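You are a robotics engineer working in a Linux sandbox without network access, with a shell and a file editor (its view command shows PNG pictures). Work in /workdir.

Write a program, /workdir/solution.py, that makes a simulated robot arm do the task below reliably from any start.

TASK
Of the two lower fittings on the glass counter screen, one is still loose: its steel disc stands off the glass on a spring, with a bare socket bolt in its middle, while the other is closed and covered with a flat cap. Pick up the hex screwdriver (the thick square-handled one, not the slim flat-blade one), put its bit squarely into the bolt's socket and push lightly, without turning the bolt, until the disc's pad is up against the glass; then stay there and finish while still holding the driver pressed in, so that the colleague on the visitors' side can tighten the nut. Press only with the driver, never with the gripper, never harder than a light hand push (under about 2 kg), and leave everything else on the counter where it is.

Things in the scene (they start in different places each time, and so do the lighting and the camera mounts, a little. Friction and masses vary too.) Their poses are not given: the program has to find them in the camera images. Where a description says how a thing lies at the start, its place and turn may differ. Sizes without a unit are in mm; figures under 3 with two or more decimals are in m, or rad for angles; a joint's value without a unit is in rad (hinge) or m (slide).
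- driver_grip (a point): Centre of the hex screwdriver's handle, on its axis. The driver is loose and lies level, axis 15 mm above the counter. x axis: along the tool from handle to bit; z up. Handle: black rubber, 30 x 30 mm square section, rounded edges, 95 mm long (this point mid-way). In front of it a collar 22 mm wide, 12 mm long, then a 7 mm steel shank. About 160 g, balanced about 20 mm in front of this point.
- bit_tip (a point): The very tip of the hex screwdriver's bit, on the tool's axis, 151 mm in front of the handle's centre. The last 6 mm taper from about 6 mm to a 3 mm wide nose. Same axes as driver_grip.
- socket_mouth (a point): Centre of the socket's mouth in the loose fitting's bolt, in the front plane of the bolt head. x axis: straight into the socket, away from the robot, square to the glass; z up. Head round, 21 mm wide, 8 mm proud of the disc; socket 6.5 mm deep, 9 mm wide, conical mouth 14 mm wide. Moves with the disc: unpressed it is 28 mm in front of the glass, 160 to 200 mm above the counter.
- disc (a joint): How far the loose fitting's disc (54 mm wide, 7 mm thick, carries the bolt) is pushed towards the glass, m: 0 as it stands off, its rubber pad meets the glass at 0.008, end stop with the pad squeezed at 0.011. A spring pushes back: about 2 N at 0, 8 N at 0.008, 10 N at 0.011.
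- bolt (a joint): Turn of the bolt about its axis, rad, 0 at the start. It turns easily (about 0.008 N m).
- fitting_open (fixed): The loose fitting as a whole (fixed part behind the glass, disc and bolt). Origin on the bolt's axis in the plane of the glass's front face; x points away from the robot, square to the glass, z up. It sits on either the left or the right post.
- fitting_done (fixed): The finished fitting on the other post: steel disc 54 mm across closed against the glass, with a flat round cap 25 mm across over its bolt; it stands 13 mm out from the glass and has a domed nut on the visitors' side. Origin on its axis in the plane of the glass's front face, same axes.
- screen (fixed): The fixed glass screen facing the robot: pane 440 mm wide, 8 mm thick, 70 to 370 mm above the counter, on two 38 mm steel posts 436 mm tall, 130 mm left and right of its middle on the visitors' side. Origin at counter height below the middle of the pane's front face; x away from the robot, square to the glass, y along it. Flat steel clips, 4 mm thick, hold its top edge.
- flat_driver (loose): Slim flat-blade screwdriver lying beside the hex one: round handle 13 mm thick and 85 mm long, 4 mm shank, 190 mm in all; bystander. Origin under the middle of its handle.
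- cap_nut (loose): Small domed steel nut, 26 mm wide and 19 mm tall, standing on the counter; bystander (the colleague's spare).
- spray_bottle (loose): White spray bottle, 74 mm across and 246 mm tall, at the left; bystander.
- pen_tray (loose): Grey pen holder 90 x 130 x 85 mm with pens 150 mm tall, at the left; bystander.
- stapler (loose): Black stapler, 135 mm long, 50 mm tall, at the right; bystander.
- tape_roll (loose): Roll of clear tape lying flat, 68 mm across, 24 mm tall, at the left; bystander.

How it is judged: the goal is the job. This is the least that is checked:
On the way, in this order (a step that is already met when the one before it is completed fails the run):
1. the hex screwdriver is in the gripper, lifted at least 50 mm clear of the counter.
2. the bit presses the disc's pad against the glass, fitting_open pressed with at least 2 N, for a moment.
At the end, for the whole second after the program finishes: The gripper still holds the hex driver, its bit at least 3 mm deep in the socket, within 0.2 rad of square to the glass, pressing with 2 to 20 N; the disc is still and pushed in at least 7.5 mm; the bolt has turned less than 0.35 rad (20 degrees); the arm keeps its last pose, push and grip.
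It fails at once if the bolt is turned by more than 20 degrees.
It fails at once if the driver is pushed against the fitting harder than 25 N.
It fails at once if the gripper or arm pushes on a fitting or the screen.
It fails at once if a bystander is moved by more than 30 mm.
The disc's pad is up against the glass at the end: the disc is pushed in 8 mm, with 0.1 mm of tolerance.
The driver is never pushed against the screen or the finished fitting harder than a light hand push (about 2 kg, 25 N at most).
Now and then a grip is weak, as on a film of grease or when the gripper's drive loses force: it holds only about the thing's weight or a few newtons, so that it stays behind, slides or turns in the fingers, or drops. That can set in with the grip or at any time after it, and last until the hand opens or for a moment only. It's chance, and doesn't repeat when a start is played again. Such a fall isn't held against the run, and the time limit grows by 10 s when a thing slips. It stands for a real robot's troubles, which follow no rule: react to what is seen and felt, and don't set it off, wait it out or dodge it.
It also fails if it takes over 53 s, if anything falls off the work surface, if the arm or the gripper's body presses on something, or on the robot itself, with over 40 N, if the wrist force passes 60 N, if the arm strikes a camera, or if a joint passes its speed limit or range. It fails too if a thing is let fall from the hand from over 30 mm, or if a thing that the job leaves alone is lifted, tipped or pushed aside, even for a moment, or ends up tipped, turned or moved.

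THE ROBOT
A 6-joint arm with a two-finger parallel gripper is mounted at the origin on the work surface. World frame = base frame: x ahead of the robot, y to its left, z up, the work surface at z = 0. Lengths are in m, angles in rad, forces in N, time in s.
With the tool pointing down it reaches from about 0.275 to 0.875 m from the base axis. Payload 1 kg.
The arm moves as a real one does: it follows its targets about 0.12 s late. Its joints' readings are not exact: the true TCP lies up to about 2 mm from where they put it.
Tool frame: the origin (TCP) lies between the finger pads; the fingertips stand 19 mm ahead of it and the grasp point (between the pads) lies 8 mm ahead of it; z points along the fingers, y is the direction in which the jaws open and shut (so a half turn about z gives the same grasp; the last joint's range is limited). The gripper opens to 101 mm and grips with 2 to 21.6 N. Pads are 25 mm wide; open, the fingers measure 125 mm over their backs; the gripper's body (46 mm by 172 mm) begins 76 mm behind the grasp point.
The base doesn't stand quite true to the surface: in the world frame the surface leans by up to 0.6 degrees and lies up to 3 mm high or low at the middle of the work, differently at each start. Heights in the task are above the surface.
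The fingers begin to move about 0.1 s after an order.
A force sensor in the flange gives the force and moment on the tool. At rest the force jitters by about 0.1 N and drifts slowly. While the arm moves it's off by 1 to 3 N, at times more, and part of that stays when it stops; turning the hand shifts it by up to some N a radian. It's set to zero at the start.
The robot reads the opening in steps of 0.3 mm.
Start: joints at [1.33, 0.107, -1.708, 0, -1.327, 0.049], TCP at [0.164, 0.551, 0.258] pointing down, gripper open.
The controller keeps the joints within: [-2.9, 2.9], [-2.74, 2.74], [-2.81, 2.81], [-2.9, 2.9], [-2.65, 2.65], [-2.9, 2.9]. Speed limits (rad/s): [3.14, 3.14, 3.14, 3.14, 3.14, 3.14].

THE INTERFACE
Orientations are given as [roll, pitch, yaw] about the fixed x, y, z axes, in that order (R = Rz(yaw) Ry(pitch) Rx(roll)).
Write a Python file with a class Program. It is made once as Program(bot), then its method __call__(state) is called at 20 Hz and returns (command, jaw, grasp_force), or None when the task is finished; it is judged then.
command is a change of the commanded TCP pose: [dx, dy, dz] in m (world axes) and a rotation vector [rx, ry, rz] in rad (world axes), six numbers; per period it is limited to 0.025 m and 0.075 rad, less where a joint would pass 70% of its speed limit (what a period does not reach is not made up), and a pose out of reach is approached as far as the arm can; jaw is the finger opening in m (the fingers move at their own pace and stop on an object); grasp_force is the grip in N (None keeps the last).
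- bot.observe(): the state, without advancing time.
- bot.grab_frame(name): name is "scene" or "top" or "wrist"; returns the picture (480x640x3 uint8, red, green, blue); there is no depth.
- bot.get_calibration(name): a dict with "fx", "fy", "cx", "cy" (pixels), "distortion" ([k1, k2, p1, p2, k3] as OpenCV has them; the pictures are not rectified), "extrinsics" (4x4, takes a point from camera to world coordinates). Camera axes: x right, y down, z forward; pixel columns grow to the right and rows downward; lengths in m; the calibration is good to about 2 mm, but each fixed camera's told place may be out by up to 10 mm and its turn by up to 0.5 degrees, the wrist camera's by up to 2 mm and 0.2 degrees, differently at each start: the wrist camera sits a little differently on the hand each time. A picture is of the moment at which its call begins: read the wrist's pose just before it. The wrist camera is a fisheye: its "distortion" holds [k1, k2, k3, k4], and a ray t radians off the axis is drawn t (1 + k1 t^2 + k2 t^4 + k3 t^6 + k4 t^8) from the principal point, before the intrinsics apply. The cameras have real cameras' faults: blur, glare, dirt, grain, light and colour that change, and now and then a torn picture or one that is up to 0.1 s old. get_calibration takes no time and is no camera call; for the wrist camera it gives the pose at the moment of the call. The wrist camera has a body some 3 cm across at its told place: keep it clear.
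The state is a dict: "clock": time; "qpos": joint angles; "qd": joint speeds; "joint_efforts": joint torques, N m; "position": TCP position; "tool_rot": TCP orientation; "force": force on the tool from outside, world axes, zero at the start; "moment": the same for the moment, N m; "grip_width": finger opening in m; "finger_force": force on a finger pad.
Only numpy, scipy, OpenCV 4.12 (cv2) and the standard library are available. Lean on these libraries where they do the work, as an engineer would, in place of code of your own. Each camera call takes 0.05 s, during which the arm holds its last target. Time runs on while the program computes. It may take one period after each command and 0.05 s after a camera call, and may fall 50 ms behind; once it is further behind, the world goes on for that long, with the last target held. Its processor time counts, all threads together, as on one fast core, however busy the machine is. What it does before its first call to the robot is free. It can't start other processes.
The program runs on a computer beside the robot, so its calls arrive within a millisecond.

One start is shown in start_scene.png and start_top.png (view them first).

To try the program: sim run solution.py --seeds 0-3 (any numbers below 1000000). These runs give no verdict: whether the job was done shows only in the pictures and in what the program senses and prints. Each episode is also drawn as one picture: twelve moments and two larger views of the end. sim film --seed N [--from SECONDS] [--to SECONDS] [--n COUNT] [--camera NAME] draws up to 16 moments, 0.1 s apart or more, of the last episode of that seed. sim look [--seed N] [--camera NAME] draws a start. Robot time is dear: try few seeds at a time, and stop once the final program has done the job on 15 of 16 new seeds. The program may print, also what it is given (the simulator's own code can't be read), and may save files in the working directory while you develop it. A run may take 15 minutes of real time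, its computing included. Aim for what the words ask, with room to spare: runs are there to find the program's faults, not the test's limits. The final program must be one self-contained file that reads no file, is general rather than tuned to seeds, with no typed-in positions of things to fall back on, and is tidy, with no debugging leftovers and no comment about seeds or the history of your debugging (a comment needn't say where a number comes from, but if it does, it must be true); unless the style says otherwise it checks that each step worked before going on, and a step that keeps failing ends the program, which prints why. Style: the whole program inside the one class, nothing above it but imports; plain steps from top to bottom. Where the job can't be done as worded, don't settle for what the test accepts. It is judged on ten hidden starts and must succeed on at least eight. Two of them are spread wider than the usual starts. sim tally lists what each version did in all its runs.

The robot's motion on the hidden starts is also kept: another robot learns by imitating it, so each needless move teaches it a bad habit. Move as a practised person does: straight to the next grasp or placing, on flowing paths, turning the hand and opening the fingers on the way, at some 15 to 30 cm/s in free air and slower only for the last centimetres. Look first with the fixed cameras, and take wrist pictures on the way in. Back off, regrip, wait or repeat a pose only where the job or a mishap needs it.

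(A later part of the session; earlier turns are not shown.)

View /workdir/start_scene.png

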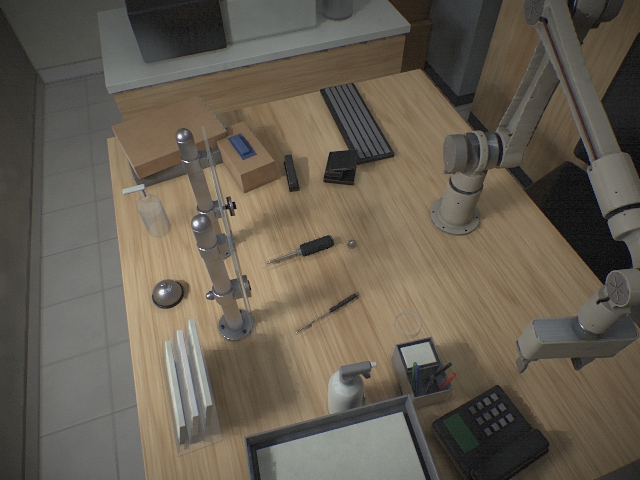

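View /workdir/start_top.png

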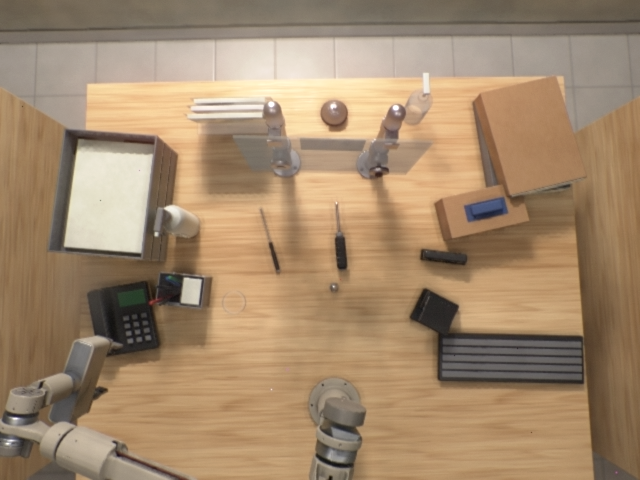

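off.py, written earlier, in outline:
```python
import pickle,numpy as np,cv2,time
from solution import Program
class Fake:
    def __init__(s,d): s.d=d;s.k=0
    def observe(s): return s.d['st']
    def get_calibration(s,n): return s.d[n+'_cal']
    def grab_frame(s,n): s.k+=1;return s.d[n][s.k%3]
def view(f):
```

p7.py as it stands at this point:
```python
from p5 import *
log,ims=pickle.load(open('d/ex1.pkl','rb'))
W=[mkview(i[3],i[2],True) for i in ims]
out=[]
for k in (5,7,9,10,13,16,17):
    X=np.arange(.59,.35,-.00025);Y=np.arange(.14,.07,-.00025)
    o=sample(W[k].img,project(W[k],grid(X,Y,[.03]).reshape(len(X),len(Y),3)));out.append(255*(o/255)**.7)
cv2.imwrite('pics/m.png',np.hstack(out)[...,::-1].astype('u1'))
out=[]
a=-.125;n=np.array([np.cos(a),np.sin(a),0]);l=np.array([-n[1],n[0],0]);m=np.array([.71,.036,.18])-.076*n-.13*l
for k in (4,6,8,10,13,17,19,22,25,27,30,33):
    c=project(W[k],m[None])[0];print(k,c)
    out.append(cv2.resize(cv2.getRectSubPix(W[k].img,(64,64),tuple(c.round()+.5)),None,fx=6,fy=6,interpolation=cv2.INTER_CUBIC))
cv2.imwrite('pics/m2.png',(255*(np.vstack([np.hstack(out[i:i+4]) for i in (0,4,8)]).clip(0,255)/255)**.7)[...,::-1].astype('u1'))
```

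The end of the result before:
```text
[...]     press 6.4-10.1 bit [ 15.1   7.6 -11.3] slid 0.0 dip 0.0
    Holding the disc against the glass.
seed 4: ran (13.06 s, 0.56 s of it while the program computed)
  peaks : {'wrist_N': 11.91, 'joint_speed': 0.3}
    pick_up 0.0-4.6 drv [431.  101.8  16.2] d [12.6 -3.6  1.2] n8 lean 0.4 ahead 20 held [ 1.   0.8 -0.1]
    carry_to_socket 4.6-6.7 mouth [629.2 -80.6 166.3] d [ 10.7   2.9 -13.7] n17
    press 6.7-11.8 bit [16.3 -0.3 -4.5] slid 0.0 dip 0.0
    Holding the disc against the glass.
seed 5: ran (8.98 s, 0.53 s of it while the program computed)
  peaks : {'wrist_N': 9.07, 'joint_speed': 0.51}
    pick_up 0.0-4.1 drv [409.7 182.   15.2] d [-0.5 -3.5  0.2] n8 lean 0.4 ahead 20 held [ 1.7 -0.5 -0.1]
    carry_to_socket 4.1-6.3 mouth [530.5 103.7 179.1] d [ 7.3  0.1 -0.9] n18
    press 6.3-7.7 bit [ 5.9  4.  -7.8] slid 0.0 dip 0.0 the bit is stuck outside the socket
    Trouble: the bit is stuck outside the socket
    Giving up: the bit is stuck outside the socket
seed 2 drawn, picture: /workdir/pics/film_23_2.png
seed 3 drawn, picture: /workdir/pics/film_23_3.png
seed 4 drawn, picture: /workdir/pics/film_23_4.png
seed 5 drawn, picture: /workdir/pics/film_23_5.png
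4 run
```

```bash
cd /workdir; cat > an1.py <<'E'
from off import *
import sys
np.set_printoptions(precision=1)
P=Program(None)
for n in sys.argv[1:]:
    log,F=loadrun(n);print(n)
    k=[i for i,l in enumerate(log) if l['phase']=='press'][0]
    for l in log[k-8::3]:
        st=l['st'];H=P.pose(st['position'],st['tool_rot']);M=l['mouth']
        b=lambda H:(np.linalg.inv(M)@H@l['held']@P.TIP)[:3]*1e3
        print('%.2f'%st['clock'],b(H),b(l['target']),st['force']@M[:3,:3],st['moment']@M[:3,:3]*1e3,(P.between(H,l['target'])[3:]*1e3))
out=[]
for n in sys.argv[1:]:
    log,F=loadrun(n);W=[f for f in F if f['name']=='wrist'];k=[i for i,f in enumerate(W) if f['phase']=='press'][0]
    row=[]
    for f in [W[k-3],W[k-1],W[k+1],W[k+3],W[-1]]:
        v=view(f);c=P.project(v,f['mouth'][None,:3,3])[0];t=P.project(v,(v.hand@f['held']@P.TIP)[None,:3])[0];o=c.round()-[30,30]
        im=cv2.resize(f['im'][int(o[1]):int(o[1])+70,int(o[0]):int(o[0])+60,::-1],None,fx=6,fy=6,interpolation=cv2.INTER_CUBIC)
        im=(255*(im/255)**.7).astype('u1')
        for q,col in((c,(0,255,0)),(t,(0,0,255))): cv2.circle(im,tuple(((q-o+.5)*6).astype(int)),2,col,-1)
        row.append(im)
    out.append(np.hstack(row))
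cv2.imwrite('pics/m.png',np.vstack(out))
E
python3 an1.py 2 3 4 5
```

View /workdir/pics/m.png

```text
2
5.98 [-36.8   0.2  -0.1] [-22.4  -0.1   0.3] [-2.1 -0.9 -1.9] [ 21.2 347.2  -9.3] [-1.1  1.1 -0.8]
6.18 [-25.2  -0.4  -1.4] [-15.2  -0.    0.3] [-2.4 -0.7 -2.1] [  6.1 351.  -26.1] [ 0.8 -2.4  0.1]
6.38 [-16.3  -0.1  -1.1] [-10.4   0.    0.1] [-2.5 -1.3 -2.5] [  1.6 367.8 -30.2] [ 0.5 -1.7  0.2]
6.58 [-10.9   0.1  -0.7] [-8.6  0.  -0. ] [-1.9 -1.5 -2.4] [  4.4 351.2 -29.6] [ 0.2 -0.4  0. ]
6.73 [-8.5  0.2 -0.7] [-6.5  0.  -0. ] [-2.1 -1.2 -2.2] [  0.6 373.6 -21.8] [ 0.1 -0.3 -0.1]
6.93 [-6.4  0.2 -0.6] [-3.7 -0.  -0. ] [-2.6 -1.4 -1.6] [-18.4 420.1 -19. ] [ 0.1 -0.6 -0.1]
7.13 [-3.5  0.2 -0.6] [-0.9 -0.  -0. ] [-2.6 -1.4 -1.8] [-10.6 396.8 -31.1] [-0.  -0.4 -0.1]
7.33 [-0.7  0.1 -0.6] [ 1.9 -0.  -0. ] [-3.  -1.1 -2.3] [-11.4 402.6 -36.1] [-0.  -0.4 -0.1]
7.53 [ 2.1  0.1 -0.6] [ 4.7 -0.  -0. ] [-2.4 -1.4 -1.7] [ -1.8 410.  -20.7] [-0.  -0.4 -0. ]
7.73 [ 4.8  0.  -0.7] [ 7.5 -0.  -0. ] [-2.8 -1.5 -2.1] [ -9.4 422.9 -22.4] [ 0.1 -0.7  0.1]
7.93 [ 8.  -0.1 -1. ] [10.3  0.  -0. ] [-2.6 -1.7 -2.1] [ -2.9 422.3 -36.7] [ 0.2 -0.7  0.2]
8.13 [ 9.8 -0.2 -2. ] [13.1 -0.  -0. ] [-4.3 -1.2 -1.6] [ 11.5 675.4   2.1] [ 0.6 -3.2  0.1]
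8.28 [11.9 -0.1 -1.9] [15.2 -0.  -0. ] [-4.8 -1.2 -1.7] [  5.1 740.2  -8.8] [ 0.5 -2.9  0.2]
8.48 [14.2 -0.2 -1.9] [17.5 -0.  -0. ] [-6.  -1.3 -1.5] [ 23.  954.4   3.5] [ 0.5 -3.6  0.3]
8.68 [16.5 -0.2 -2. ] [19.1 -0.  -0. ] [-7.4 -1.1 -1.2] [  34.1 1156.5    7.3] [ 0.6 -3.7  0.3]
8.88 [17.9 -0.2 -2.2] [20.5 -0.  -0. ] [-8.3 -1.3 -0.8] [  35.1 1238.4   22.1] [ 0.6 -4.7  0.4]
9.03 [18.6 -0.2 -2.3] [21.4 -0.   0. ] [-9.3 -1.1 -0.8] [  46.4 1262.8   17.2] [ 0.7 -5.3  0.4]
9.23 [19.3 -0.3 -2.8] [22.5 -0.   0.1] [-9.6 -1.2 -0.4] [  46.4 1367.4   18.9] [ 0.9 -6.7  0.5]
9.43 [19.9 -0.4 -3.4] [23.6  0.   0.2] [-9.8 -0.5 -0.3] [  58.7 1424.6   19.9] [ 1.1 -8.   0.5]
9.63 [20.8 -0.4 -3.5] [24.5 -0.   0.4] [-10.6  -1.2  -0. ] [  47.5 1485.9   22.7] [ 1.1 -8.6  0.7]
9.78 [21.3 -0.4 -3.5] [25.1 -0.   0.6] [-10.9  -1.1  -0. ] [  48.5 1533.2   21.8] [ 1.1 -9.1  0.7]
9.98 [21.7 -0.4 -3.6] [25.9 -0.   0.8] [-11.6  -1.    0. ] [  51.7 1571.3   29.4] [ 1.1 -9.8  0.7]
10.18 [22.3 -0.4 -3.6] [26.6 -0.   1.1] [-11.7  -1.4   0.1] [  63.7 1614.3   30.2] [  1.2 -10.5   0.7]
10.38 [22.7 -0.4 -3.6] [27.2 -0.   1.4] [-12.   -0.4   0.2] [  63.7 1670.9   40.9] [  1.3 -11.2   0.6]
10.53 [23.  -0.4 -3.6] [27.6 -0.   1.6] [-12.1  -1.   -0.1] [  81.3 1697.4   51.2] [  1.4 -11.8   0.5]
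10.73 [23.3 -0.4 -3.7] [28.1 -0.   1.7] [-12.4  -0.7   0. ] [  75.5 1720.5   47.8] [  1.5 -12.4   0.5]
10.93 [23.3 -0.4 -3.8] [28.5 -0.   2.1] [-13.2  -0.9   0.3] [  92.9 1819.2   51.7] [  1.6 -13.6   0.5]
11.13 [23.3 -0.5 -3.9] [28.9 -0.   2.4] [-13.3  -1.    0.4] [  97.4 1890.9   67.4] [  1.7 -14.6   0.5]
11.28 [23.3 -0.5 -3.9] [29.  -0.   2.7] [-13.9  -0.6   0.8] [ 100.8 1927.    79.5] [  1.8 -15.3   0.4]
11.48 [23.3 -0.5 -3.8] [29.3 -0.   3.1] [-13.7  -0.7   0.5] [ 106.4 1949.4   69.5] [  1.9 -15.9   0.3]
3
5.88 [-27.9   7.1  -8.5] [-19.3   0.   -0.2] [-0.2 -0.8 -2.3] [-53.  377.3 -39.5] [ -0.5  -2.3 -39.6]
6.08 [-14.9   5.5  -9.3] [-12.3  -0.5  -0.5] [ 0.  -1.8 -1.8] [-30.2 405.6 -19.4] [  0.2  -3.1 -39.6]
6.28 [-7.9  5.5 -8.9] [-9.1 -0.3 -0.4] [-0.2 -1.6 -2.2] [-41.7 422.1 -24.7] [  0.1  -2.5 -39.9]
6.47 [-5.2  6.3 -7.6] [-8.6 -0.  -0. ] [-0.4 -1.7 -1.9] [-23.1 394.6 -14. ] [ -0.6  -1.1 -40.2]
6.62 [-4.3  6.4 -7.6] [-6.5 -0.  -0. ] [-0.5 -1.  -1.9] [ -6.1 466.4   9.9] [ -0.4  -1.8 -40.2]
6.83 [-3.3  6.6 -8.3] [-3.7 -0.  -0. ] [-1.6 -1.2 -2.3] [ 33.6 664.7  68.6] [  0.7  -4.  -41.1]
7.03 [-0.6  7.2 -8.5] [-0.9 -0.  -0. ] [-0.8 -0.7 -3.5] [185.1 827.5 232.1] [  0.7  -3.7 -43. ]
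7.22 [ 1.9  7.4 -8.8] [ 1.9  0.1 -0.3] [-1.5  0.6 -3.7] [ 315.4 1054.1  391. ] [  1.1  -4.6 -43.7]
7.42 [ 4.4  7.3 -9.2] [ 4.5  0.5 -0.5] [-3.7  0.9 -3.4] [ 411.7 1320.4  506.1] [  1.2  -5.5 -43.1]
7.62 [ 7.1  7.3 -9.5] [ 6.2  0.9 -0.7] [-4.5  1.  -3.6] [ 452.  1505.7  548.2] [  0.8  -5.9 -41.4]
7.78 [ 8.2  7.3 -9.7] [ 7.4  1.2 -0.8] [-5.5  0.4 -3.1] [ 424.2 1565.8  518.9] [  1.1  -6.5 -40.9]
7.97 [  9.3   7.4 -10. ] [ 8.8  1.5 -0.8] [-6.4  1.1 -2.8] [ 404.8 1625.3  481. ] [  1.4  -7.4 -40.1]
8.18 [ 10.4   7.4 -10.2] [10.   1.8 -0.8] [-7.   0.5 -2.2] [ 363.  1666.9  471.9] [  1.9  -8.1 -39.4]
8.38 [ 11.5   7.5 -10.3] [11.   2.1 -0.8] [-7.9  0.4 -1.7] [ 341.5 1705.8  419.3] [  2.1  -8.9 -38.5]
8.53 [ 12.1   7.5 -10.5] [11.8  2.2 -0.8] [-7.9  0.2 -1.6] [ 320.7 1742.5  403.4] [  2.2  -9.4 -37.9]
8.72 [ 12.8   7.5 -10.6] [12.7  2.5 -0.8] [-8.5  0.3 -1.2] [ 313.3 1766.2  385.3] [  2.4 -10.1 -37.4]
8.93 [ 13.5   7.5 -10.7] [13.5  2.7 -0.8] [-9.1 -0.  -1.1] [ 283.8 1797.4  370.3] [  2.5 -10.6 -36.8]
9.12 [ 14.2   7.6 -10.9] [14.2  2.9 -0.7] [-9.4 -0.  -0.8] [ 273.  1810.5  337.7] [  2.6 -11.1 -36.1]
9.28 [ 14.6   7.6 -10.9] [14.7  3.  -0.7] [-10.1  -0.2  -0.7] [ 259.7 1835.8  332.1] [  2.7 -11.5 -35.8]
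9.47 [ 14.9   7.6 -11.1] [15.2  3.1 -0.6] [-10.5  -0.3  -0.2] [ 239.6 1885.1  320.9] [  2.8 -12.2 -35.4]
9.68 [ 15.    7.6 -11.3] [15.6  3.2 -0.3] [-11.2  -0.5   0.1] [ 237.7 1967.1  303.5] [  3.  -13.3 -35. ]
9.88 [ 15.1   7.6 -11.4] [15.8  3.2  0.1] [-12.3  -0.2   0.4] [ 230.6 2044.5  303.4] [  3.1 -14.2 -34.8]
10.03 [ 15.1   7.6 -11.3] [15.9  3.3  0.3] [-11.9  -0.3   0.3] [ 241.2 2060.2  307.2] [  3.3 -14.6 -34.8]
4
6.16 [-32.9   0.2  -2.5] [-23.1  -0.2  -0.3] [-1.4  4.1 -3.1] [111.1 441.3   9.1] [-0.1 -1.8 -0.4]
6.36 [-20.3  -1.1  -1.9] [-15.2  -0.5  -0.2] [-1.5  3.8 -2.5] [106.4 417.5  -3.6] [-0.1 -1.6 -0.8]
6.56 [-14.   -0.9  -1.2] [-10.7  -0.2  -0.1] [-1.   4.4 -2.3] [115.3 411.5   4.3] [-0.3 -0.9  0.4]
6.76 [-9.9 -0.3 -0.8] [-8.6 -0.  -0. ] [-0.7  4.5 -3. ] [116.6 382.7   5.8] [-0.1 -0.3  0.3]
6.91 [-8.6  0.  -0.7] [-6.5 -0.  -0. ] [-0.6  4.6 -2.8] [125.5 397.7  15.3] [-0.1 -0.4  0.1]
7.11 [-5.8  0.2 -0.6] [-3.7 -0.  -0. ] [-0.9  3.9 -2.6] [126.  384.8  -4.3] [-0.  -0.1  0.1]
7.31 [-2.8  0.6 -0.5] [-0.9 -0.  -0. ] [ 0.   4.4 -2.3] [138.1 376.6  16.9] [ 0.2  0.3 -0.8]
7.46 [-1.   0.5 -0.7] [ 1.2 -0.  -0. ] [-0.6  4.7 -2.6] [129.5 386.9  13.2] [ 0.3 -0.2 -0.7]
7.66 [ 1.4  0.2 -0.6] [ 4. -0. -0.] [-1.1  4.7 -2.4] [125.5 435.9   7.7] [ 0.1 -0.5 -0.3]
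7.86 [ 4.4  0.1 -0.5] [ 6.8 -0.  -0. ] [-0.5  4.6 -2.8] [127.4 391.8   0.6] [ 0.1 -0.  -0. ]
8.06 [ 6.4 -0.1 -1.5] [ 9.6 -0.   0. ] [-3.2  4.6 -1.4] [144.5 647.    5. ] [-0.2 -3.3  0.2]
8.26 [ 8.7 -0.1 -1.8] [11.4 -0.   0.1] [-5.   5.1 -0.7] [137.3 796.5  17.7] [-0.3 -3.9  0.2]
8.41 [ 9.9 -0.1 -2. ] [12.5 -0.   0.4] [-6.5  4.6 -0.3] [151.4 905.1  13.5] [-0.4 -4.6  0.2]
8.61 [10.8 -0.  -2.1] [13.8 -0.   0.7] [-6.9  4.5 -0.2] [146.3 971.9   5.3] [-0.6 -5.8  0.3]
8.81 [11.7 -0.  -2.2] [15.  -0.   1.2] [-7.6  4.  -0. ] [ 135.1 1068.9   11.6] [-0.6 -6.9  0.2]
9.01 [12.5 -0.  -2.3] [16.1 -0.   1.7] [-8.1  4.   0. ] [ 133.2 1117.2    9.7] [-0.8 -8.3  0.2]
9.16 [13.  -0.  -2.3] [16.8 -0.   2.1] [-8.5  4.5  0.4] [ 144.4 1182.5   12.7] [-0.9 -9.3  0.1]
9.36 [13.4 -0.1 -2.4] [17.7 -0.   2.8] [-8.5  4.4  0.7] [ 143.9 1223.6   17. ] [ -1.  -10.7   0.2]
9.56 [13.9 -0.1 -2.3] [18.6 -0.   3.4] [-9.2  4.3  0.5] [ 148.3 1284.1   20.3] [ -1.2 -12.1   0.2]
9.76 [14.4 -0.1 -2.3] [19.4 -0.   3.9] [-9.2  4.3 -0. ] [ 134.3 1346.1   38.2] [ -1.3 -13.5   0.2]
9.91 [14.7 -0.1 -2.3] [20.  -0.   4.3] [-9.5  4.2  0.2] [ 156.7 1404.6   28.2] [ -1.4 -14.5   0.2]
10.11 [15.  -0.1 -2.3] [20.8 -0.   4.9] [-9.5  4.5 -0.1] [ 167.4 1447.5   32.7] [ -1.6 -15.6   0.2]
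10.31 [15.4 -0.1 -2.3] [21.4 -0.   5. ] [-9.8  4.5  0.1] [ 161.4 1497.5   37.1] [ -1.7 -16.8   0.2]
10.51 [15.9 -0.1 -2.3] [22. -0.  5.] [-10.7   4.5   0.5] [ 170.1 1536.1   36.1] [ -1.7 -17.4   0.2]
10.66 [16.2 -0.1 -2.4] [22.4 -0.   5. ] [-10.5   4.5   0.6] [ 160.  1542.6   36.7] [ -1.7 -17.7   0.1]
10.86 [16.2 -0.1 -2.9] [22.9 -0.   5. ] [-11.1   4.5   0.6] [ 149.1 1613.6   25.2] [ -1.9 -19.1   0.3]
11.06 [16.3 -0.2 -3.3] [23.2 -0.   5. ] [-11.7   4.8   0.9] [ 158.5 1683.8   27.9] [ -2.  -20.3   0.5]
11.26 [16.3 -0.2 -3.7] [23.5 -0.   5. ] [-12.1   4.6   1.3] [ 161.3 1730.1   24.4] [ -2.1 -21.3   0.5]
11.41 [16.3 -0.2 -3.9] [23.7 -0.   5. ] [-12.5   4.7   1.1] [ 164.3 1748.2   29.8] [ -2.2 -21.8   0.5]
11.61 [16.3 -0.3 -4.2] [23.9 -0.   5. ] [-12.2   4.5   0.9] [ 160.9 1780.2   32.9] [ -2.2 -22.4   0.6]
5
5.73 [-28.6   6.   -6.5] [-22.2   0.2  -0.2] [-0.  -0.8 -1.2] [-93.4 434.  -36.1] [ -2.9  -1.1 -30.7]
5.93 [-16.3   4.7  -6.2] [-14.9  -0.1  -0.1] [-0.1 -0.9 -1.4] [-73.2 398.6 -27.4] [ -1.2  -2.1 -30.6]
6.13 [-8.9  4.5 -5.9] [-10.3  -0.1  -0.1] [ 0.6 -1.  -1.7] [-84.8 386.4 -22.6] [ -0.7  -1.9 -30.7]
6.33 [-5.   4.3 -6.4] [-8.6 -0.  -0. ] [-0.4 -1.1 -1.6] [-71.5 501.6 -12.5] [ -0.4  -3.2 -30.3]
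6.48 [-3.8  4.  -6.9] [-6.5 -0.  -0. ] [-1.6 -1.1 -1.2] [-84.1 689.9 -41.8] [ -0.1  -4.6 -29.9]
6.68 [-2.2  4.1 -7. ] [-3.7 -0.  -0. ] [-3.1 -1.1 -1.1] [-121.9  892.3  -64.9] [ -0.1  -5.2 -29.4]
6.88 [ 0.3  4.1 -7.1] [-1.1 -0.  -0. ] [-4.6 -1.2 -1.1] [-116.4 1118.6  -40.7] [  0.2  -5.6 -29.6]
7.08 [ 2.5  4.1 -7.4] [ 0.5 -0.  -0. ] [-6.  -1.2 -0.6] [-108.4 1252.9  -27.5] [  0.5  -7.  -29.7]
7.28 [ 3.8  4.1 -7.6] [ 1.8 -0.   0. ] [-7.  -1.7  0. ] [-119.7 1321.8   -9.1] [  0.6  -7.8 -29.8]
7.48 [ 4.9  4.1 -7.8] [ 3.  -0.   0.3] [-7.5 -1.1  0.7] [ -91.7 1386.6   -1.8] [  0.8  -8.6 -29.9]
7.68 [ 5.9  4.  -7.8] [ 3.6 -0.   0.5] [-8.4 -1.1  0.4] [ -80.2 1453.8   16.7] [  1.   -9.7 -30.1]
```

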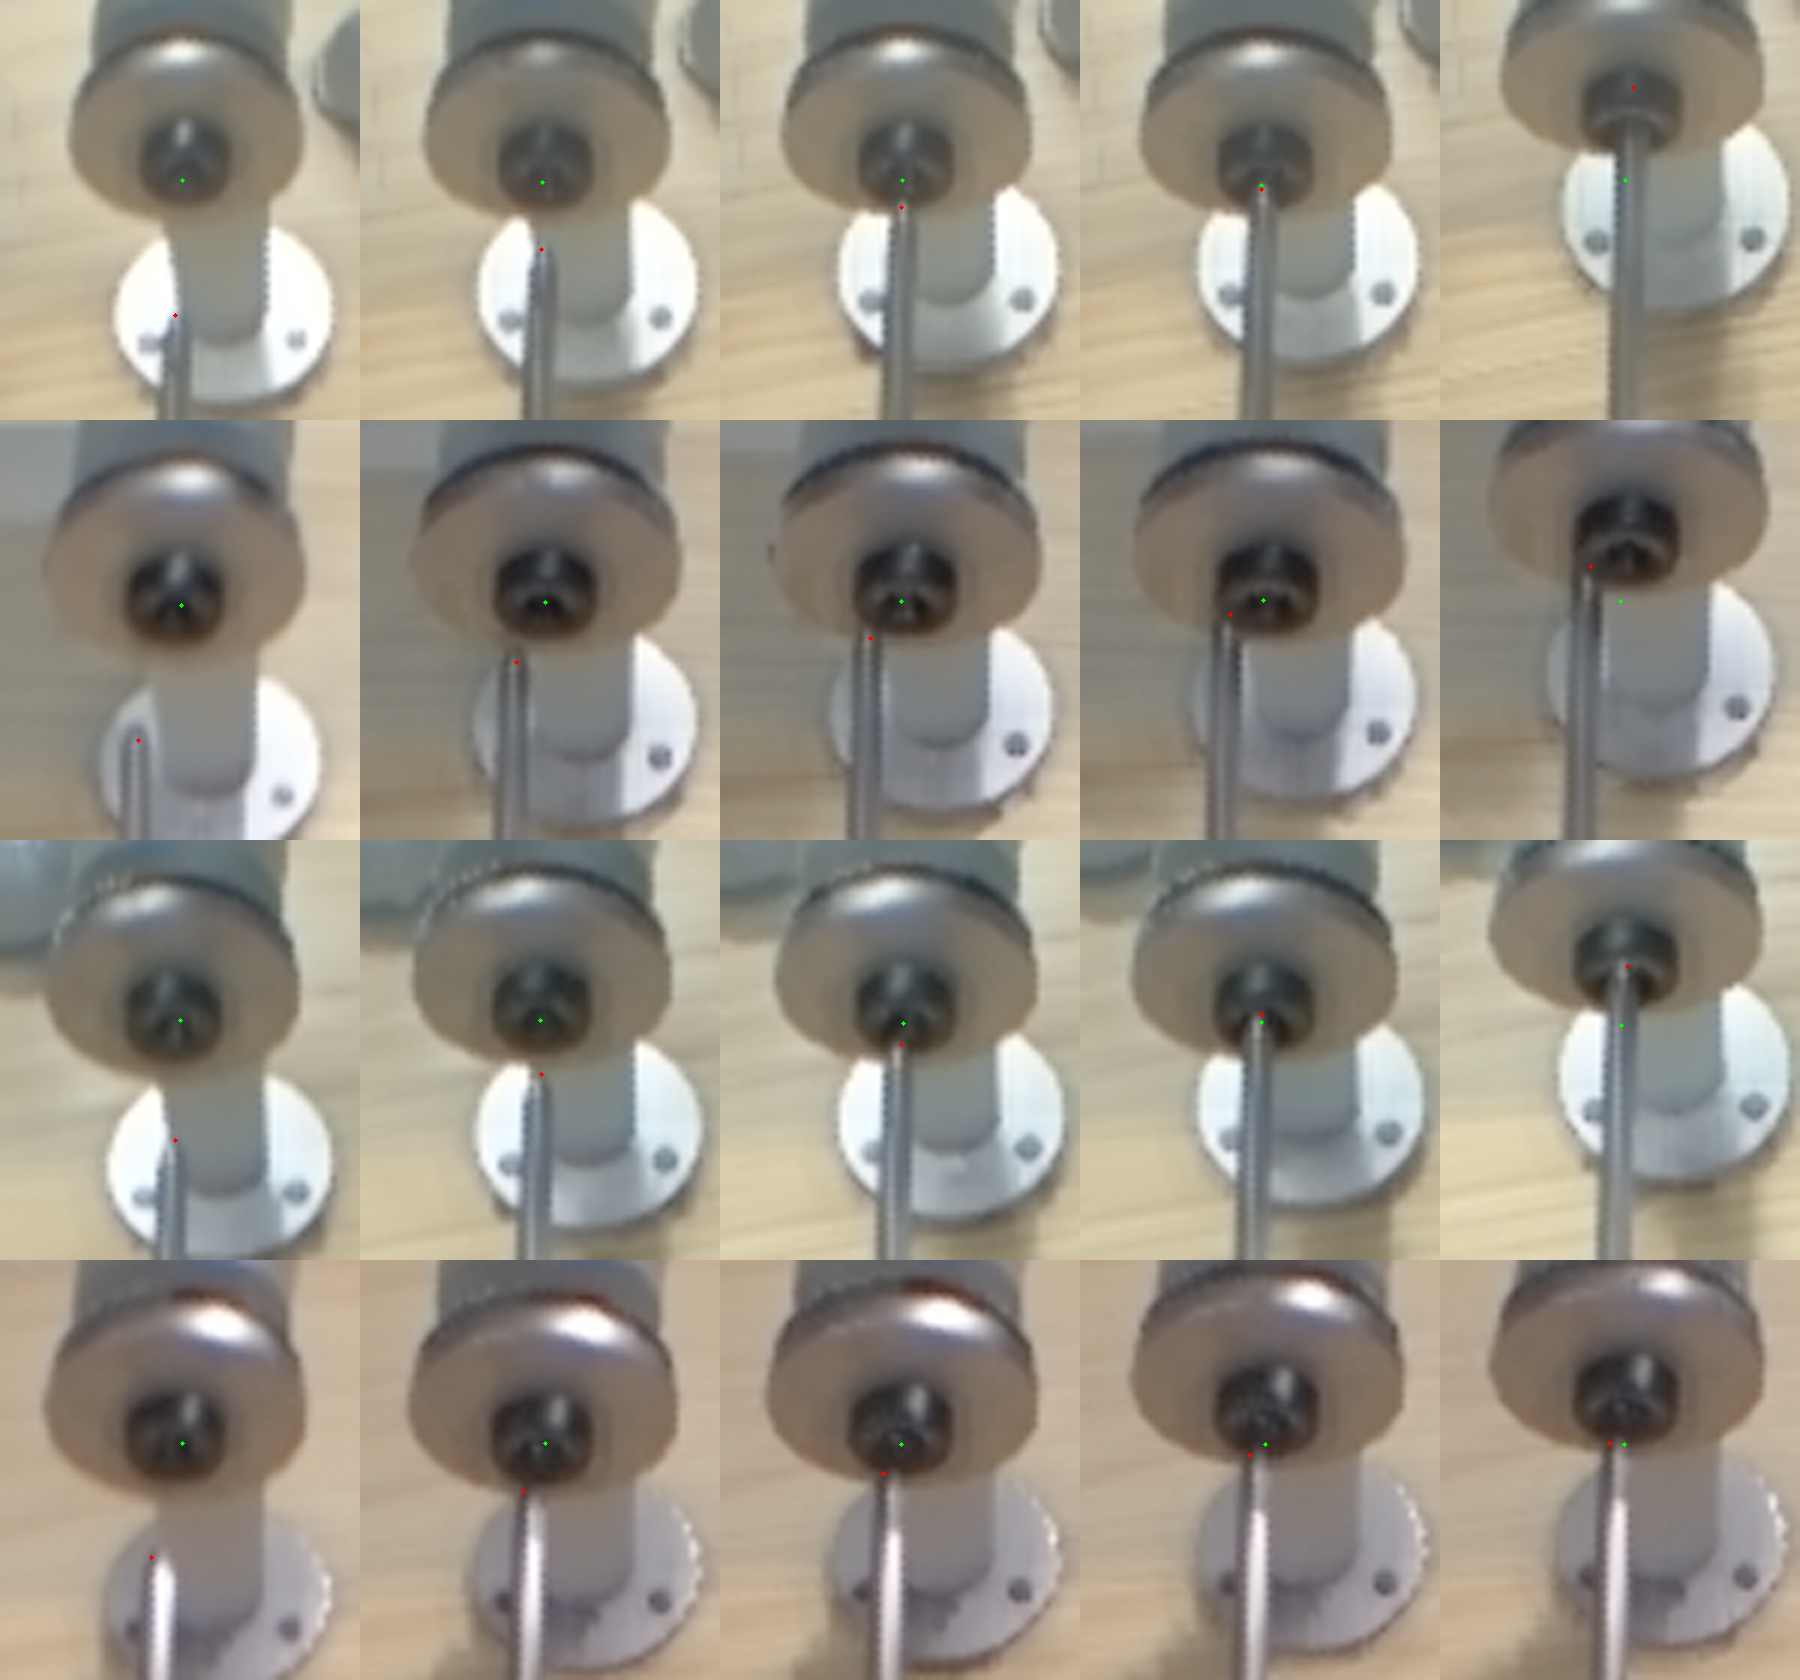

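```bash
cd /workdir; cat > an2.py <<'E'
from off import *
import sys
np.set_printoptions(precision=1)
P=Program(None)
for n in sys.argv[1:]:
    log,F=loadrun(n);print(n);W=[f for f in F if f['name']=='wrist'];M=W[-1]['mouth'];D=W[-1]['driver']
    for f in W:
        v=view(f);eye=(np.linalg.inv(M)@v.pose)[:3,3]
        k=[i for i,l in enumerate(log) if l['st']['clock']>=v.clock-.001][0]
        vel=(log[k]['st']['position']-log[k-1]['st']['position'])/(log[k]['st']['clock']-log[k-1]['st']['clock']+1e-9) if k else np.zeros(3)
        t=P.trace(v,[M],P.socket_outline,14) if np.linalg.norm(eye)<.5 else None
        s='%-6s %.2f eye %s v %s'%(f['phase'][:6],v.clock,(eye*1e3).astype(int),(vel@M[:3,:3]*1e3).astype(int))
        if t:
            a=P.fit([t],M,M,(1e-6,.03,.03,0,0,0));b=P.fit([t],M,M,(.1,.1,.1,0,0,0))
            s+=' sc %.2f yz %s free %s'%(t.score,(np.linalg.inv(M)@a)[1:3,3]*1e3,(np.linalg.inv(M)@b)[:3,3]*1e3)
        if f['phase']=='pick_up':
            t=P.trace(v,[D],P.handle_outline,10)
            if t:
                a=P.fit([t],D,D,(.03,.03,1e-6,0,0,.2));b=P.fit([t],D,D,(.1,.1,.1,0,0,.2))
                s+=' | drv %.2f %s free %s'%(t.score,(np.linalg.inv(D)@a)[:2,3]*1e3,(np.linalg.inv(D)@b)[:3,3]*1e3)
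        print(s)
E
python3 an2.py 2 4 5
```

```text
2
pick_u 0.93 eye [-549  440  198] v [0 0 0]
pick_u 2.48 eye [-333  142  204] v [ 136 -150  -45] | drv 0.70 [5.8 0.1] free [ 9.4 -3.8 -8.1]
pick_u 2.68 eye [-315  106  197] v [ 160 -148  -30] sc 0.40 yz [1.8 3.4] free [19.4 -3.8 -8.4] | drv 0.67 [6.1 0.1] free [ 8.  -2.6 -6.8]
pick_u 2.88 eye [-295   69  187] v [ 225 -227  -34] | drv 0.39 [4.3 0.6] free [2.7 2.3 5.6]
pick_u 3.08 eye [-271   29  171] v [ 246 -178  -60] | drv 0.34 [ 3.1 -0.1] free [ 3.3 -0.5 -1.8]
pick_u 3.28 eye [-245    0  147] v [ 244 -131  -93] sc 0.55 yz [-0.5  0.9] free [ 4.4 -0.5 -1.5] | drv 0.65 [1.8 0.1] free [ 2.1 -0.4 -5.1]
pick_u 3.48 eye [-217  -22  117] v [ 238  -78 -129] sc 0.26 yz [ 0.2 -1. ] free [-8.6 -0.8  4.2] | drv 0.41 [-1.2  0.1] free [-1.8  0.2  4.2]
pick_u 3.68 eye [-191  -37   80] v [ 233  -16 -148] | drv 0.46 [-1.  -0.4] free [-1.  -0.4 -0. ]
pick_u 3.88 eye [-175  -45   46] v [ 145   16 -116] | drv 0.55 [-0.8 -0. ] free [-0.5  0.2 -2.3]
pick_u 4.08 eye [-165  -47   24] v [ 89  23 -79] | drv 0.51 [1.7 0.8] free [ 2.5  1.4 -6.6]
pick_u 4.73 eye [-156  -46    5] v [2 8 0]
carry_ 4.98 eye [-157  -48    6] v [-34 -27  17]
carry_ 5.18 eye [-158  -48   30] v [-46 -35 193]
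carry_ 5.38 eye [-161  -42   73] v [-97   2 204]
carry_ 5.58 eye [-161  -31  119] v [-83  13 172] sc 0.29 yz [ 0.9 -0.6] free [-5.  -0.1  3.2]
carry_ 5.78 eye [-162  -22  151] v [-55  11  94] sc 0.32 yz [ 0.3 -0.8] free [-2.5 -0.1  1.8]
carry_ 5.98 eye [-148  -18  162] v [ 86  -3 -16] sc 0.65 yz [-0.2  0.4] free [ 2.5  0.1 -2.3]
carry_ 6.18 eye [-135  -19  161] v [86  4  6] sc 0.66 yz [-0.3  0.7] free [ 2.3 -0.  -2. ]
carry_ 6.38 eye [-126  -18  161] v [47  0 -5] sc 0.71 yz [-0.4 -0.2] free [ 2.3 -0.1 -3. ]
press  6.73 eye [-119  -18  161] v [17  0  0] sc 0.69 yz [-0.3 -0.4] free [ 2.5  0.  -3.8]
press  6.93 eye [-117  -18  161] v [8 0 0] sc 0.68 yz [-0.5 -0.2] free [ 2.6 -0.2 -3.7]
press  7.13 eye [-114  -18  161] v [11  0 -1] sc 0.68 yz [-0.4 -0.4] free [ 2.5 -0.2 -3.7]
press  7.33 eye [-111  -18  161] v [11  0  0] sc 0.67 yz [-0.4  0. ] free [ 2.6 -0.1 -3.6]
press  7.58 eye [-107  -18  161] v [22  0  0] sc 0.66 yz [-0.5 -0.5] free [ 2.  -0.1 -3.5]
press  7.83 eye [-104  -19  161] v [22  0 -2] sc 0.67 yz [-0.4 -0.3] free [ 1.7 -0.1 -3. ]
press  8.03 eye [-102  -19  161] v [ 2  0 -2] sc 0.70 yz [-0.4 -0.4] free [ 2.  -0.2 -3.5]
press  8.28 eye [-98 -19 160] v [25  0  1] sc 0.68 yz [-0.4  1.4] free [ 2.6 -0.2 -2.8]
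press  8.53 eye [-95 -19 160] v [19  0  0] sc 0.69 yz [-0.7  4.7] free [ 4.4 -0.3 -2.6]
press  8.78 eye [-93 -19 160] v [9 0 0] sc 0.68 yz [-0.7  8.2] free [ 7.  -0.3 -3.3]
press  9.03 eye [-91 -18 160] v [8 0 0] sc 0.68 yz [-0.6 10.3] free [ 8.2 -0.3 -3.2]
press  9.28 eye [-90 -19 160] v [ 5  0 -3] sc 0.69 yz [-0.7 11.6] free [ 8.7 -0.3 -2.6]
press  9.53 eye [-89 -19 159] v [6 0 0] sc 0.69 yz [-0.8 13.2] free [ 9.7 -0.3 -2.8]
press  9.78 eye [-88 -18 159] v [5 0 0] sc 0.68 yz [-0.9 14.8] free [10.9 -0.3 -3.1]
press  10.03 eye [-87 -18 159] v [4 0 0] sc 0.69 yz [-0.8 15.8] free [11.4 -0.3 -3. ]
press  10.28 eye [-86 -18 159] v [3 0 0] sc 0.68 yz [-1.1 16.9] free [11.5 -0.3 -2.5]
press  10.53 eye [-86 -18 159] v [3 0 0] sc 0.68 yz [-1.  17.7] free [12.5 -0.3 -3.2]
press  10.78 eye [-85 -18 159] v [0 0 0] sc 0.69 yz [-1.  18.3] free [12.8 -0.3 -3.3]
press  11.03 eye [-85 -18 159] v [0 0 0] sc 0.69 yz [-1.2 18.5] free [12.6 -0.3 -3. ]
press  11.28 eye [-85 -18 160] v [0 0 0] sc 0.68 yz [-1.2 18.6] free [12.7 -0.3 -3.2]
press  11.53 eye [-85 -18 160] v [0 0 1] sc 0.69 yz [-1.3 18.6] free [12.5 -0.3 -2.9]
4
pick_u 0.86 eye [-508  638  211] v [0 0 0]
pick_u 2.31 eye [-344  335  212] v [ 114 -174  -45] | drv 0.76 [  3.8 -12.2] free [  9.7 -21.6 -16.4]
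pick_u 2.51 eye [-329  294  206] v [ 136 -177  -31] sc 0.62 yz [ 4.1 12.3] free [-9.2 12.6 18.4] | drv 0.72 [ 3.8 -1.4] free [ 6.6 -5.  -9.6]
pick_u 2.71 eye [-309  257  196] v [ 264 -187  -34] | drv 0.67 [2.3 0.1] free [  5.7  -3.9 -12.3]
pick_u 2.91 eye [-285  219  180] v [ 240 -183  -64] sc 0.68 yz [-3.8  9.2] free [-5.9  0.7 12.9] | drv 0.67 [3.2 0. ] free [  4.3  -2.2 -10.2]
pick_u 3.11 eye [-261  186  154] v [ 234 -145  -95] sc 0.69 yz [1.8 8.9] free [12.  -6.8  1.4] | drv 0.69 [ 1.  -0.2] free [ 1.3 -0.6 -3.1]
pick_u 3.31 eye [-235  163  123] v [ 226  -89 -128] sc 0.74 yz [3.2 7. ] free [ 6.5 -1.4  3.5] | drv 0.63 [-3.5  0.2] free [-3.6  0.3  1.4]
pick_u 3.51 eye [-211  147   86] v [ 216  -24 -159] sc 0.57 yz [4.3 5.8] free [-7.2  9.5  9.2] | drv 0.74 [-0.3 -0.4] free [-0.3 -0.4 -0.4]
pick_u 3.71 eye [-196  140   52] v [ 150   26 -107] sc 0.49 yz [5.1 3.4] free [ 8.7 -1.4  1.2] | drv 0.80 [1.5 0.2] free [ 2.4  0.8 -5.8]
pick_u 3.91 eye [-187  138   30] v [ 90  26 -75] sc 0.46 yz [ 4.6 -0.9] free [ 24.9 -13.   -3.7] | drv 0.76 [-5.5  0.1] free [-5.4  0.3 -1.9]
pick_u 4.56 eye [-178  140   11] v [1 6 0] sc 0.51 yz [ 3.4 -2. ] free [ 27.7 -17.5  -5.6]
carry_ 4.81 eye [-179  139   12] v [-31 -23  21] sc 0.52 yz [ 2.1 -0.8] free [ 16.5 -11.3  -3.1]
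carry_ 5.01 eye [-179  138   36] v [-38 -44 186] sc 0.47 yz [1.9 2. ] free [14.8 -9.7  0.3]
carry_ 5.21 eye [-175  120   76] v [ -33 -285  147] sc 0.46 yz [-7.4  5. ] free [  4.2 -10.5   3.1]
carry_ 5.41 eye [-172   79  101] v [ -12 -307  116] sc 0.45 yz [-9.1  2.2] free [ 1.3 -9.8  1.4]
carry_ 5.61 eye [-167   37  124] v [  -4 -301  105] sc 0.41 yz [0.2 2.1] free [-0.9  0.4  2.7]
carry_ 5.81 eye [-160    0  146] v [   8 -226   71] sc 0.50 yz [-2.2  3.3] free [-5.1 -2.   7.9]
carry_ 6.01 eye [-148  -18  157] v [ 59 -35   6] sc 0.70 yz [-0.1  0.4] free [-2.5 -0.3  3.1]
carry_ 6.21 eye [-136  -20  159] v [66  2  1] sc 0.74 yz [0.2 0.2] free [-2.7 -0.2  3.2]
carry_ 6.41 eye [-128  -20  160] v [32  4  0] sc 0.73 yz [ 0.2 -0.6] free [-2.5 -0.2  2.6]
carry_ 6.61 eye [-123  -19  160] v [23  5  0] sc 0.79 yz [-0.1 -0.6] free [-3.2 -0.5  3.4]
press  6.96 eye [-119  -18  161] v [15  0  1] sc 0.77 yz [ 0.  -1.3] free [-3.1 -0.5  3. ]
press  7.21 eye [-116  -18  161] v [20  0  0] sc 0.75 yz [-0.3 -0.8] free [-3.2 -0.7  3.5]
press  7.46 eye [-112  -18  161] v [21 -1 -1] sc 0.78 yz [-0.2 -1.6] free [-3.1 -0.5  2.7]
press  7.71 eye [-109  -18  161] v [21  0 -2] sc 0.72 yz [-0.1 -2.4] free [-3.1 -0.5  2.5]
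press  7.96 eye [-106  -19  161] v [ 3 -2 -7] sc 0.76 yz [-0.  -2.8] free [-2.5 -0.4  1.1]
press  8.16 eye [-104  -19  160] v [11  0 -1] sc 0.74 yz [-0.4  0.9] free [-0.7 -0.5  1.9]
press  8.41 eye [-101  -19  160] v [10  0  0] sc 0.74 yz [-0.6  4.5] free [ 2.4 -0.3  0.8]
press  8.66 eye [-99 -19 160] v [7 0 0] sc 0.73 yz [-0.9  6.5] free [ 3.7 -0.3  0.7]
press  8.91 eye [-98 -19 160] v [6 0 1] sc 0.73 yz [-0.9  8.3] free [ 4.4 -0.4  1.4]
press  9.16 eye [-97 -19 160] v [5 0 1] sc 0.73 yz [-0.6  9.5] free [ 5.6 -0.2  0.5]
press  9.41 eye [-96 -19 161] v [4 0 2] sc 0.74 yz [-0.9 10.5] free [ 6.  -0.4  1.1]
press  9.66 eye [-95 -19 161] v [3 0 2] sc 0.74 yz [-0.7 11.4] free [ 6.7 -0.2  0.8]
press  9.91 eye [-94 -19 161] v [3 0 1] sc 0.74 yz [-0.7 12. ] free [ 6.6 -0.3  1.5]
press  10.16 eye [-94 -19 161] v [3 0 1] sc 0.75 yz [-0.9 13.2] free [ 7.4 -0.4  1.4]
press  10.41 eye [-93 -19 161] v [3 0 0] sc 0.75 yz [-0.8 13.7] free [ 7.4 -0.3  1.9]
press  10.66 eye [-92 -19 161] v [3 0 0] sc 0.75 yz [-1.2 15.2] free [ 8.8 -0.4  1.1]
press  10.91 eye [-92 -19 161] v [ 0  0 -1] sc 0.74 yz [-1.1 15. ] free [ 8.5 -0.4  1.2]
press  11.16 eye [-92 -19 160] v [ 0  0 -3] sc 0.75 yz [-1.1 15.1] free [ 8.6 -0.5  1.2]
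press  11.41 eye [-91 -19 160] v [0 0 0] sc 0.75 yz [-1.1 15.1] free [ 8.4 -0.5  1.5]
press  11.66 eye [-91 -19 160] v [ 0  0 -1] sc 0.76 yz [-1.1 15.2] free [ 8.3 -0.5  1.7]
5
pick_u 0.83 eye [-380  473  192] v [0 0 0]
pick_u 1.88 eye [-263  277  206] v [ 163 -247  -40] | drv 0.82 [-1.1 -9.2] free [-1.3 -3.9  7.6]
pick_u 2.08 eye [-234  221  201] v [ 187 -257  -42] sc 0.61 yz [ 4.6 -1.2] free [ 14.7  -9.1 -13.4] | drv 0.77 [1.7 0.2] free [1.7 3.3 6. ]
pick_u 2.28 eye [-211  171  192] v [ 188 -200  -40] sc 0.64 yz [ 2.2 -0.9] free [ 0.8  1.6 -1.5] | drv 0.78 [-0.  -0.7] free [-0.1  2.9  9.1]
pick_u 2.48 eye [-188  123  175] v [ 220 -204  -69] sc 0.65 yz [-0.8  3.5] free [ 3.1 -2.9  0.5] | drv 0.74 [-0.9 -0.1] free [-0.8  0.9  4.1]
pick_u 2.68 eye [-165   89  150] v [ 230 -131  -98] sc 0.68 yz [-0.8  2.6] free [ 2.1 -1.9  0.6] | drv 0.59 [-0.7 -0.6] free [-0.6 -0.7 -0.7]
pick_u 2.88 eye [-139   69  116] v [ 241  -49 -144] sc 0.66 yz [-0.3  1.6] free [-3.4  1.4  4.8] | drv 0.69 [-2.1  0.4] free [-2.1  0.4  2.2]
pick_u 3.08 eye [-116   61   75] v [ 216   33 -167] sc 0.52 yz [4.5 1.1] free [ 2.2  3.4 -0.5] | drv 0.78 [ 4.6 -4.1] free [ 4.6 -4.  -0.5]
pick_u 3.28 eye [-101   60   38] v [ 149   61 -127] sc 0.51 yz [0.7 0.6] free [0.9 0.2 0.3] | drv 0.81 [-1.7  0.7] free [-0.5  1.5 -8.7]
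pick_u 3.48 eye [-93  63  16] v [ 70  49 -79] sc 0.52 yz [ 2.9 -0.7] free [ 5.3 -0.5 -2.5] | drv 0.80 [ 0.6 -0.2] free [ 1.6  1.2 -8.2]
pick_u 4.13 eye [-85  69  -1] v [-2 10  0] sc 0.32 yz [ 4.  -6.2] free [ 9.4 -4.7 -8.1]
carry_ 4.38 eye [-86  67  -1] v [-41 -27  15] sc 0.36 yz [ 2.4 -6.1] free [ 7.9 -4.7 -7.6]
carry_ 4.58 eye [-92  68  23] v [-114  -10  192] sc 0.45 yz [-1.   0.2] free [ 2.4 -2.5 -0.9]
carry_ 4.78 eye [-118   68   46] v [-171  -42   65] sc 0.49 yz [0.  1.4] free [ 1.5 -0.9  0.9]
carry_ 4.98 eye [-137   51   73] v [-111 -146  177] sc 0.41 yz [-0.1  1.3] free [ 2.7 -1.1 -0.2]
carry_ 5.18 eye [-148   23  109] v [ -86 -217  164] sc 0.40 yz [-0.7  1.2] free [ 0.6 -0.8  0.7]
carry_ 5.38 eye [-153    0  138] v [ -47 -130  104] sc 0.55 yz [-2.2  0.7] free [-1.7 -2.3  2.4]
carry_ 5.58 eye [-147  -14  153] v [ 97 -98  20] sc 0.69 yz [-0.6 -0.1] free [-2.3 -0.9  2.4]
carry_ 5.78 eye [-132  -19  154] v [ 85 -12   0] sc 0.74 yz [ 0.6 -1.7] free [-3.2  0.2  2.2]
carry_ 5.98 eye [-122  -19  155] v [47 -2 -2] sc 0.73 yz [ 0.3 -0.8] free [-2.4 -0.1  2.4]
carry_ 6.18 eye [-116  -19  155] v [28  0  0] sc 0.75 yz [ 0.7 -3.1] free [-3.9 -0.   2. ]
press  6.48 eye [-113  -19  155] v [8 0 0] sc 0.75 yz [ 0.7 -3.2] free [-3.9  0.   2.1]
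press  6.68 eye [-111  -19  155] v [4 1 1] sc 0.75 yz [ 0.5 -1.3] free [-2.4 -0.   2. ]
press  6.88 eye [-109  -19  155] v [13  0  0] sc 0.75 yz [0.2 1.6] free [-0.2  0.2  1.9]
press  7.08 eye [-106  -19  155] v [7 0 0] sc 0.75 yz [-0.3  4.9] free [2.2 0.1 1.7]
press  7.33 eye [-104  -19  155] v [8 0 0] sc 0.76 yz [-0.7  7.2] free [3.8 0.1 1.7]
press  7.58 eye [-103  -19  155] v [7 0 0] sc 0.76 yz [-1.1  9.2] free [5.1 0.1 1.7]
```

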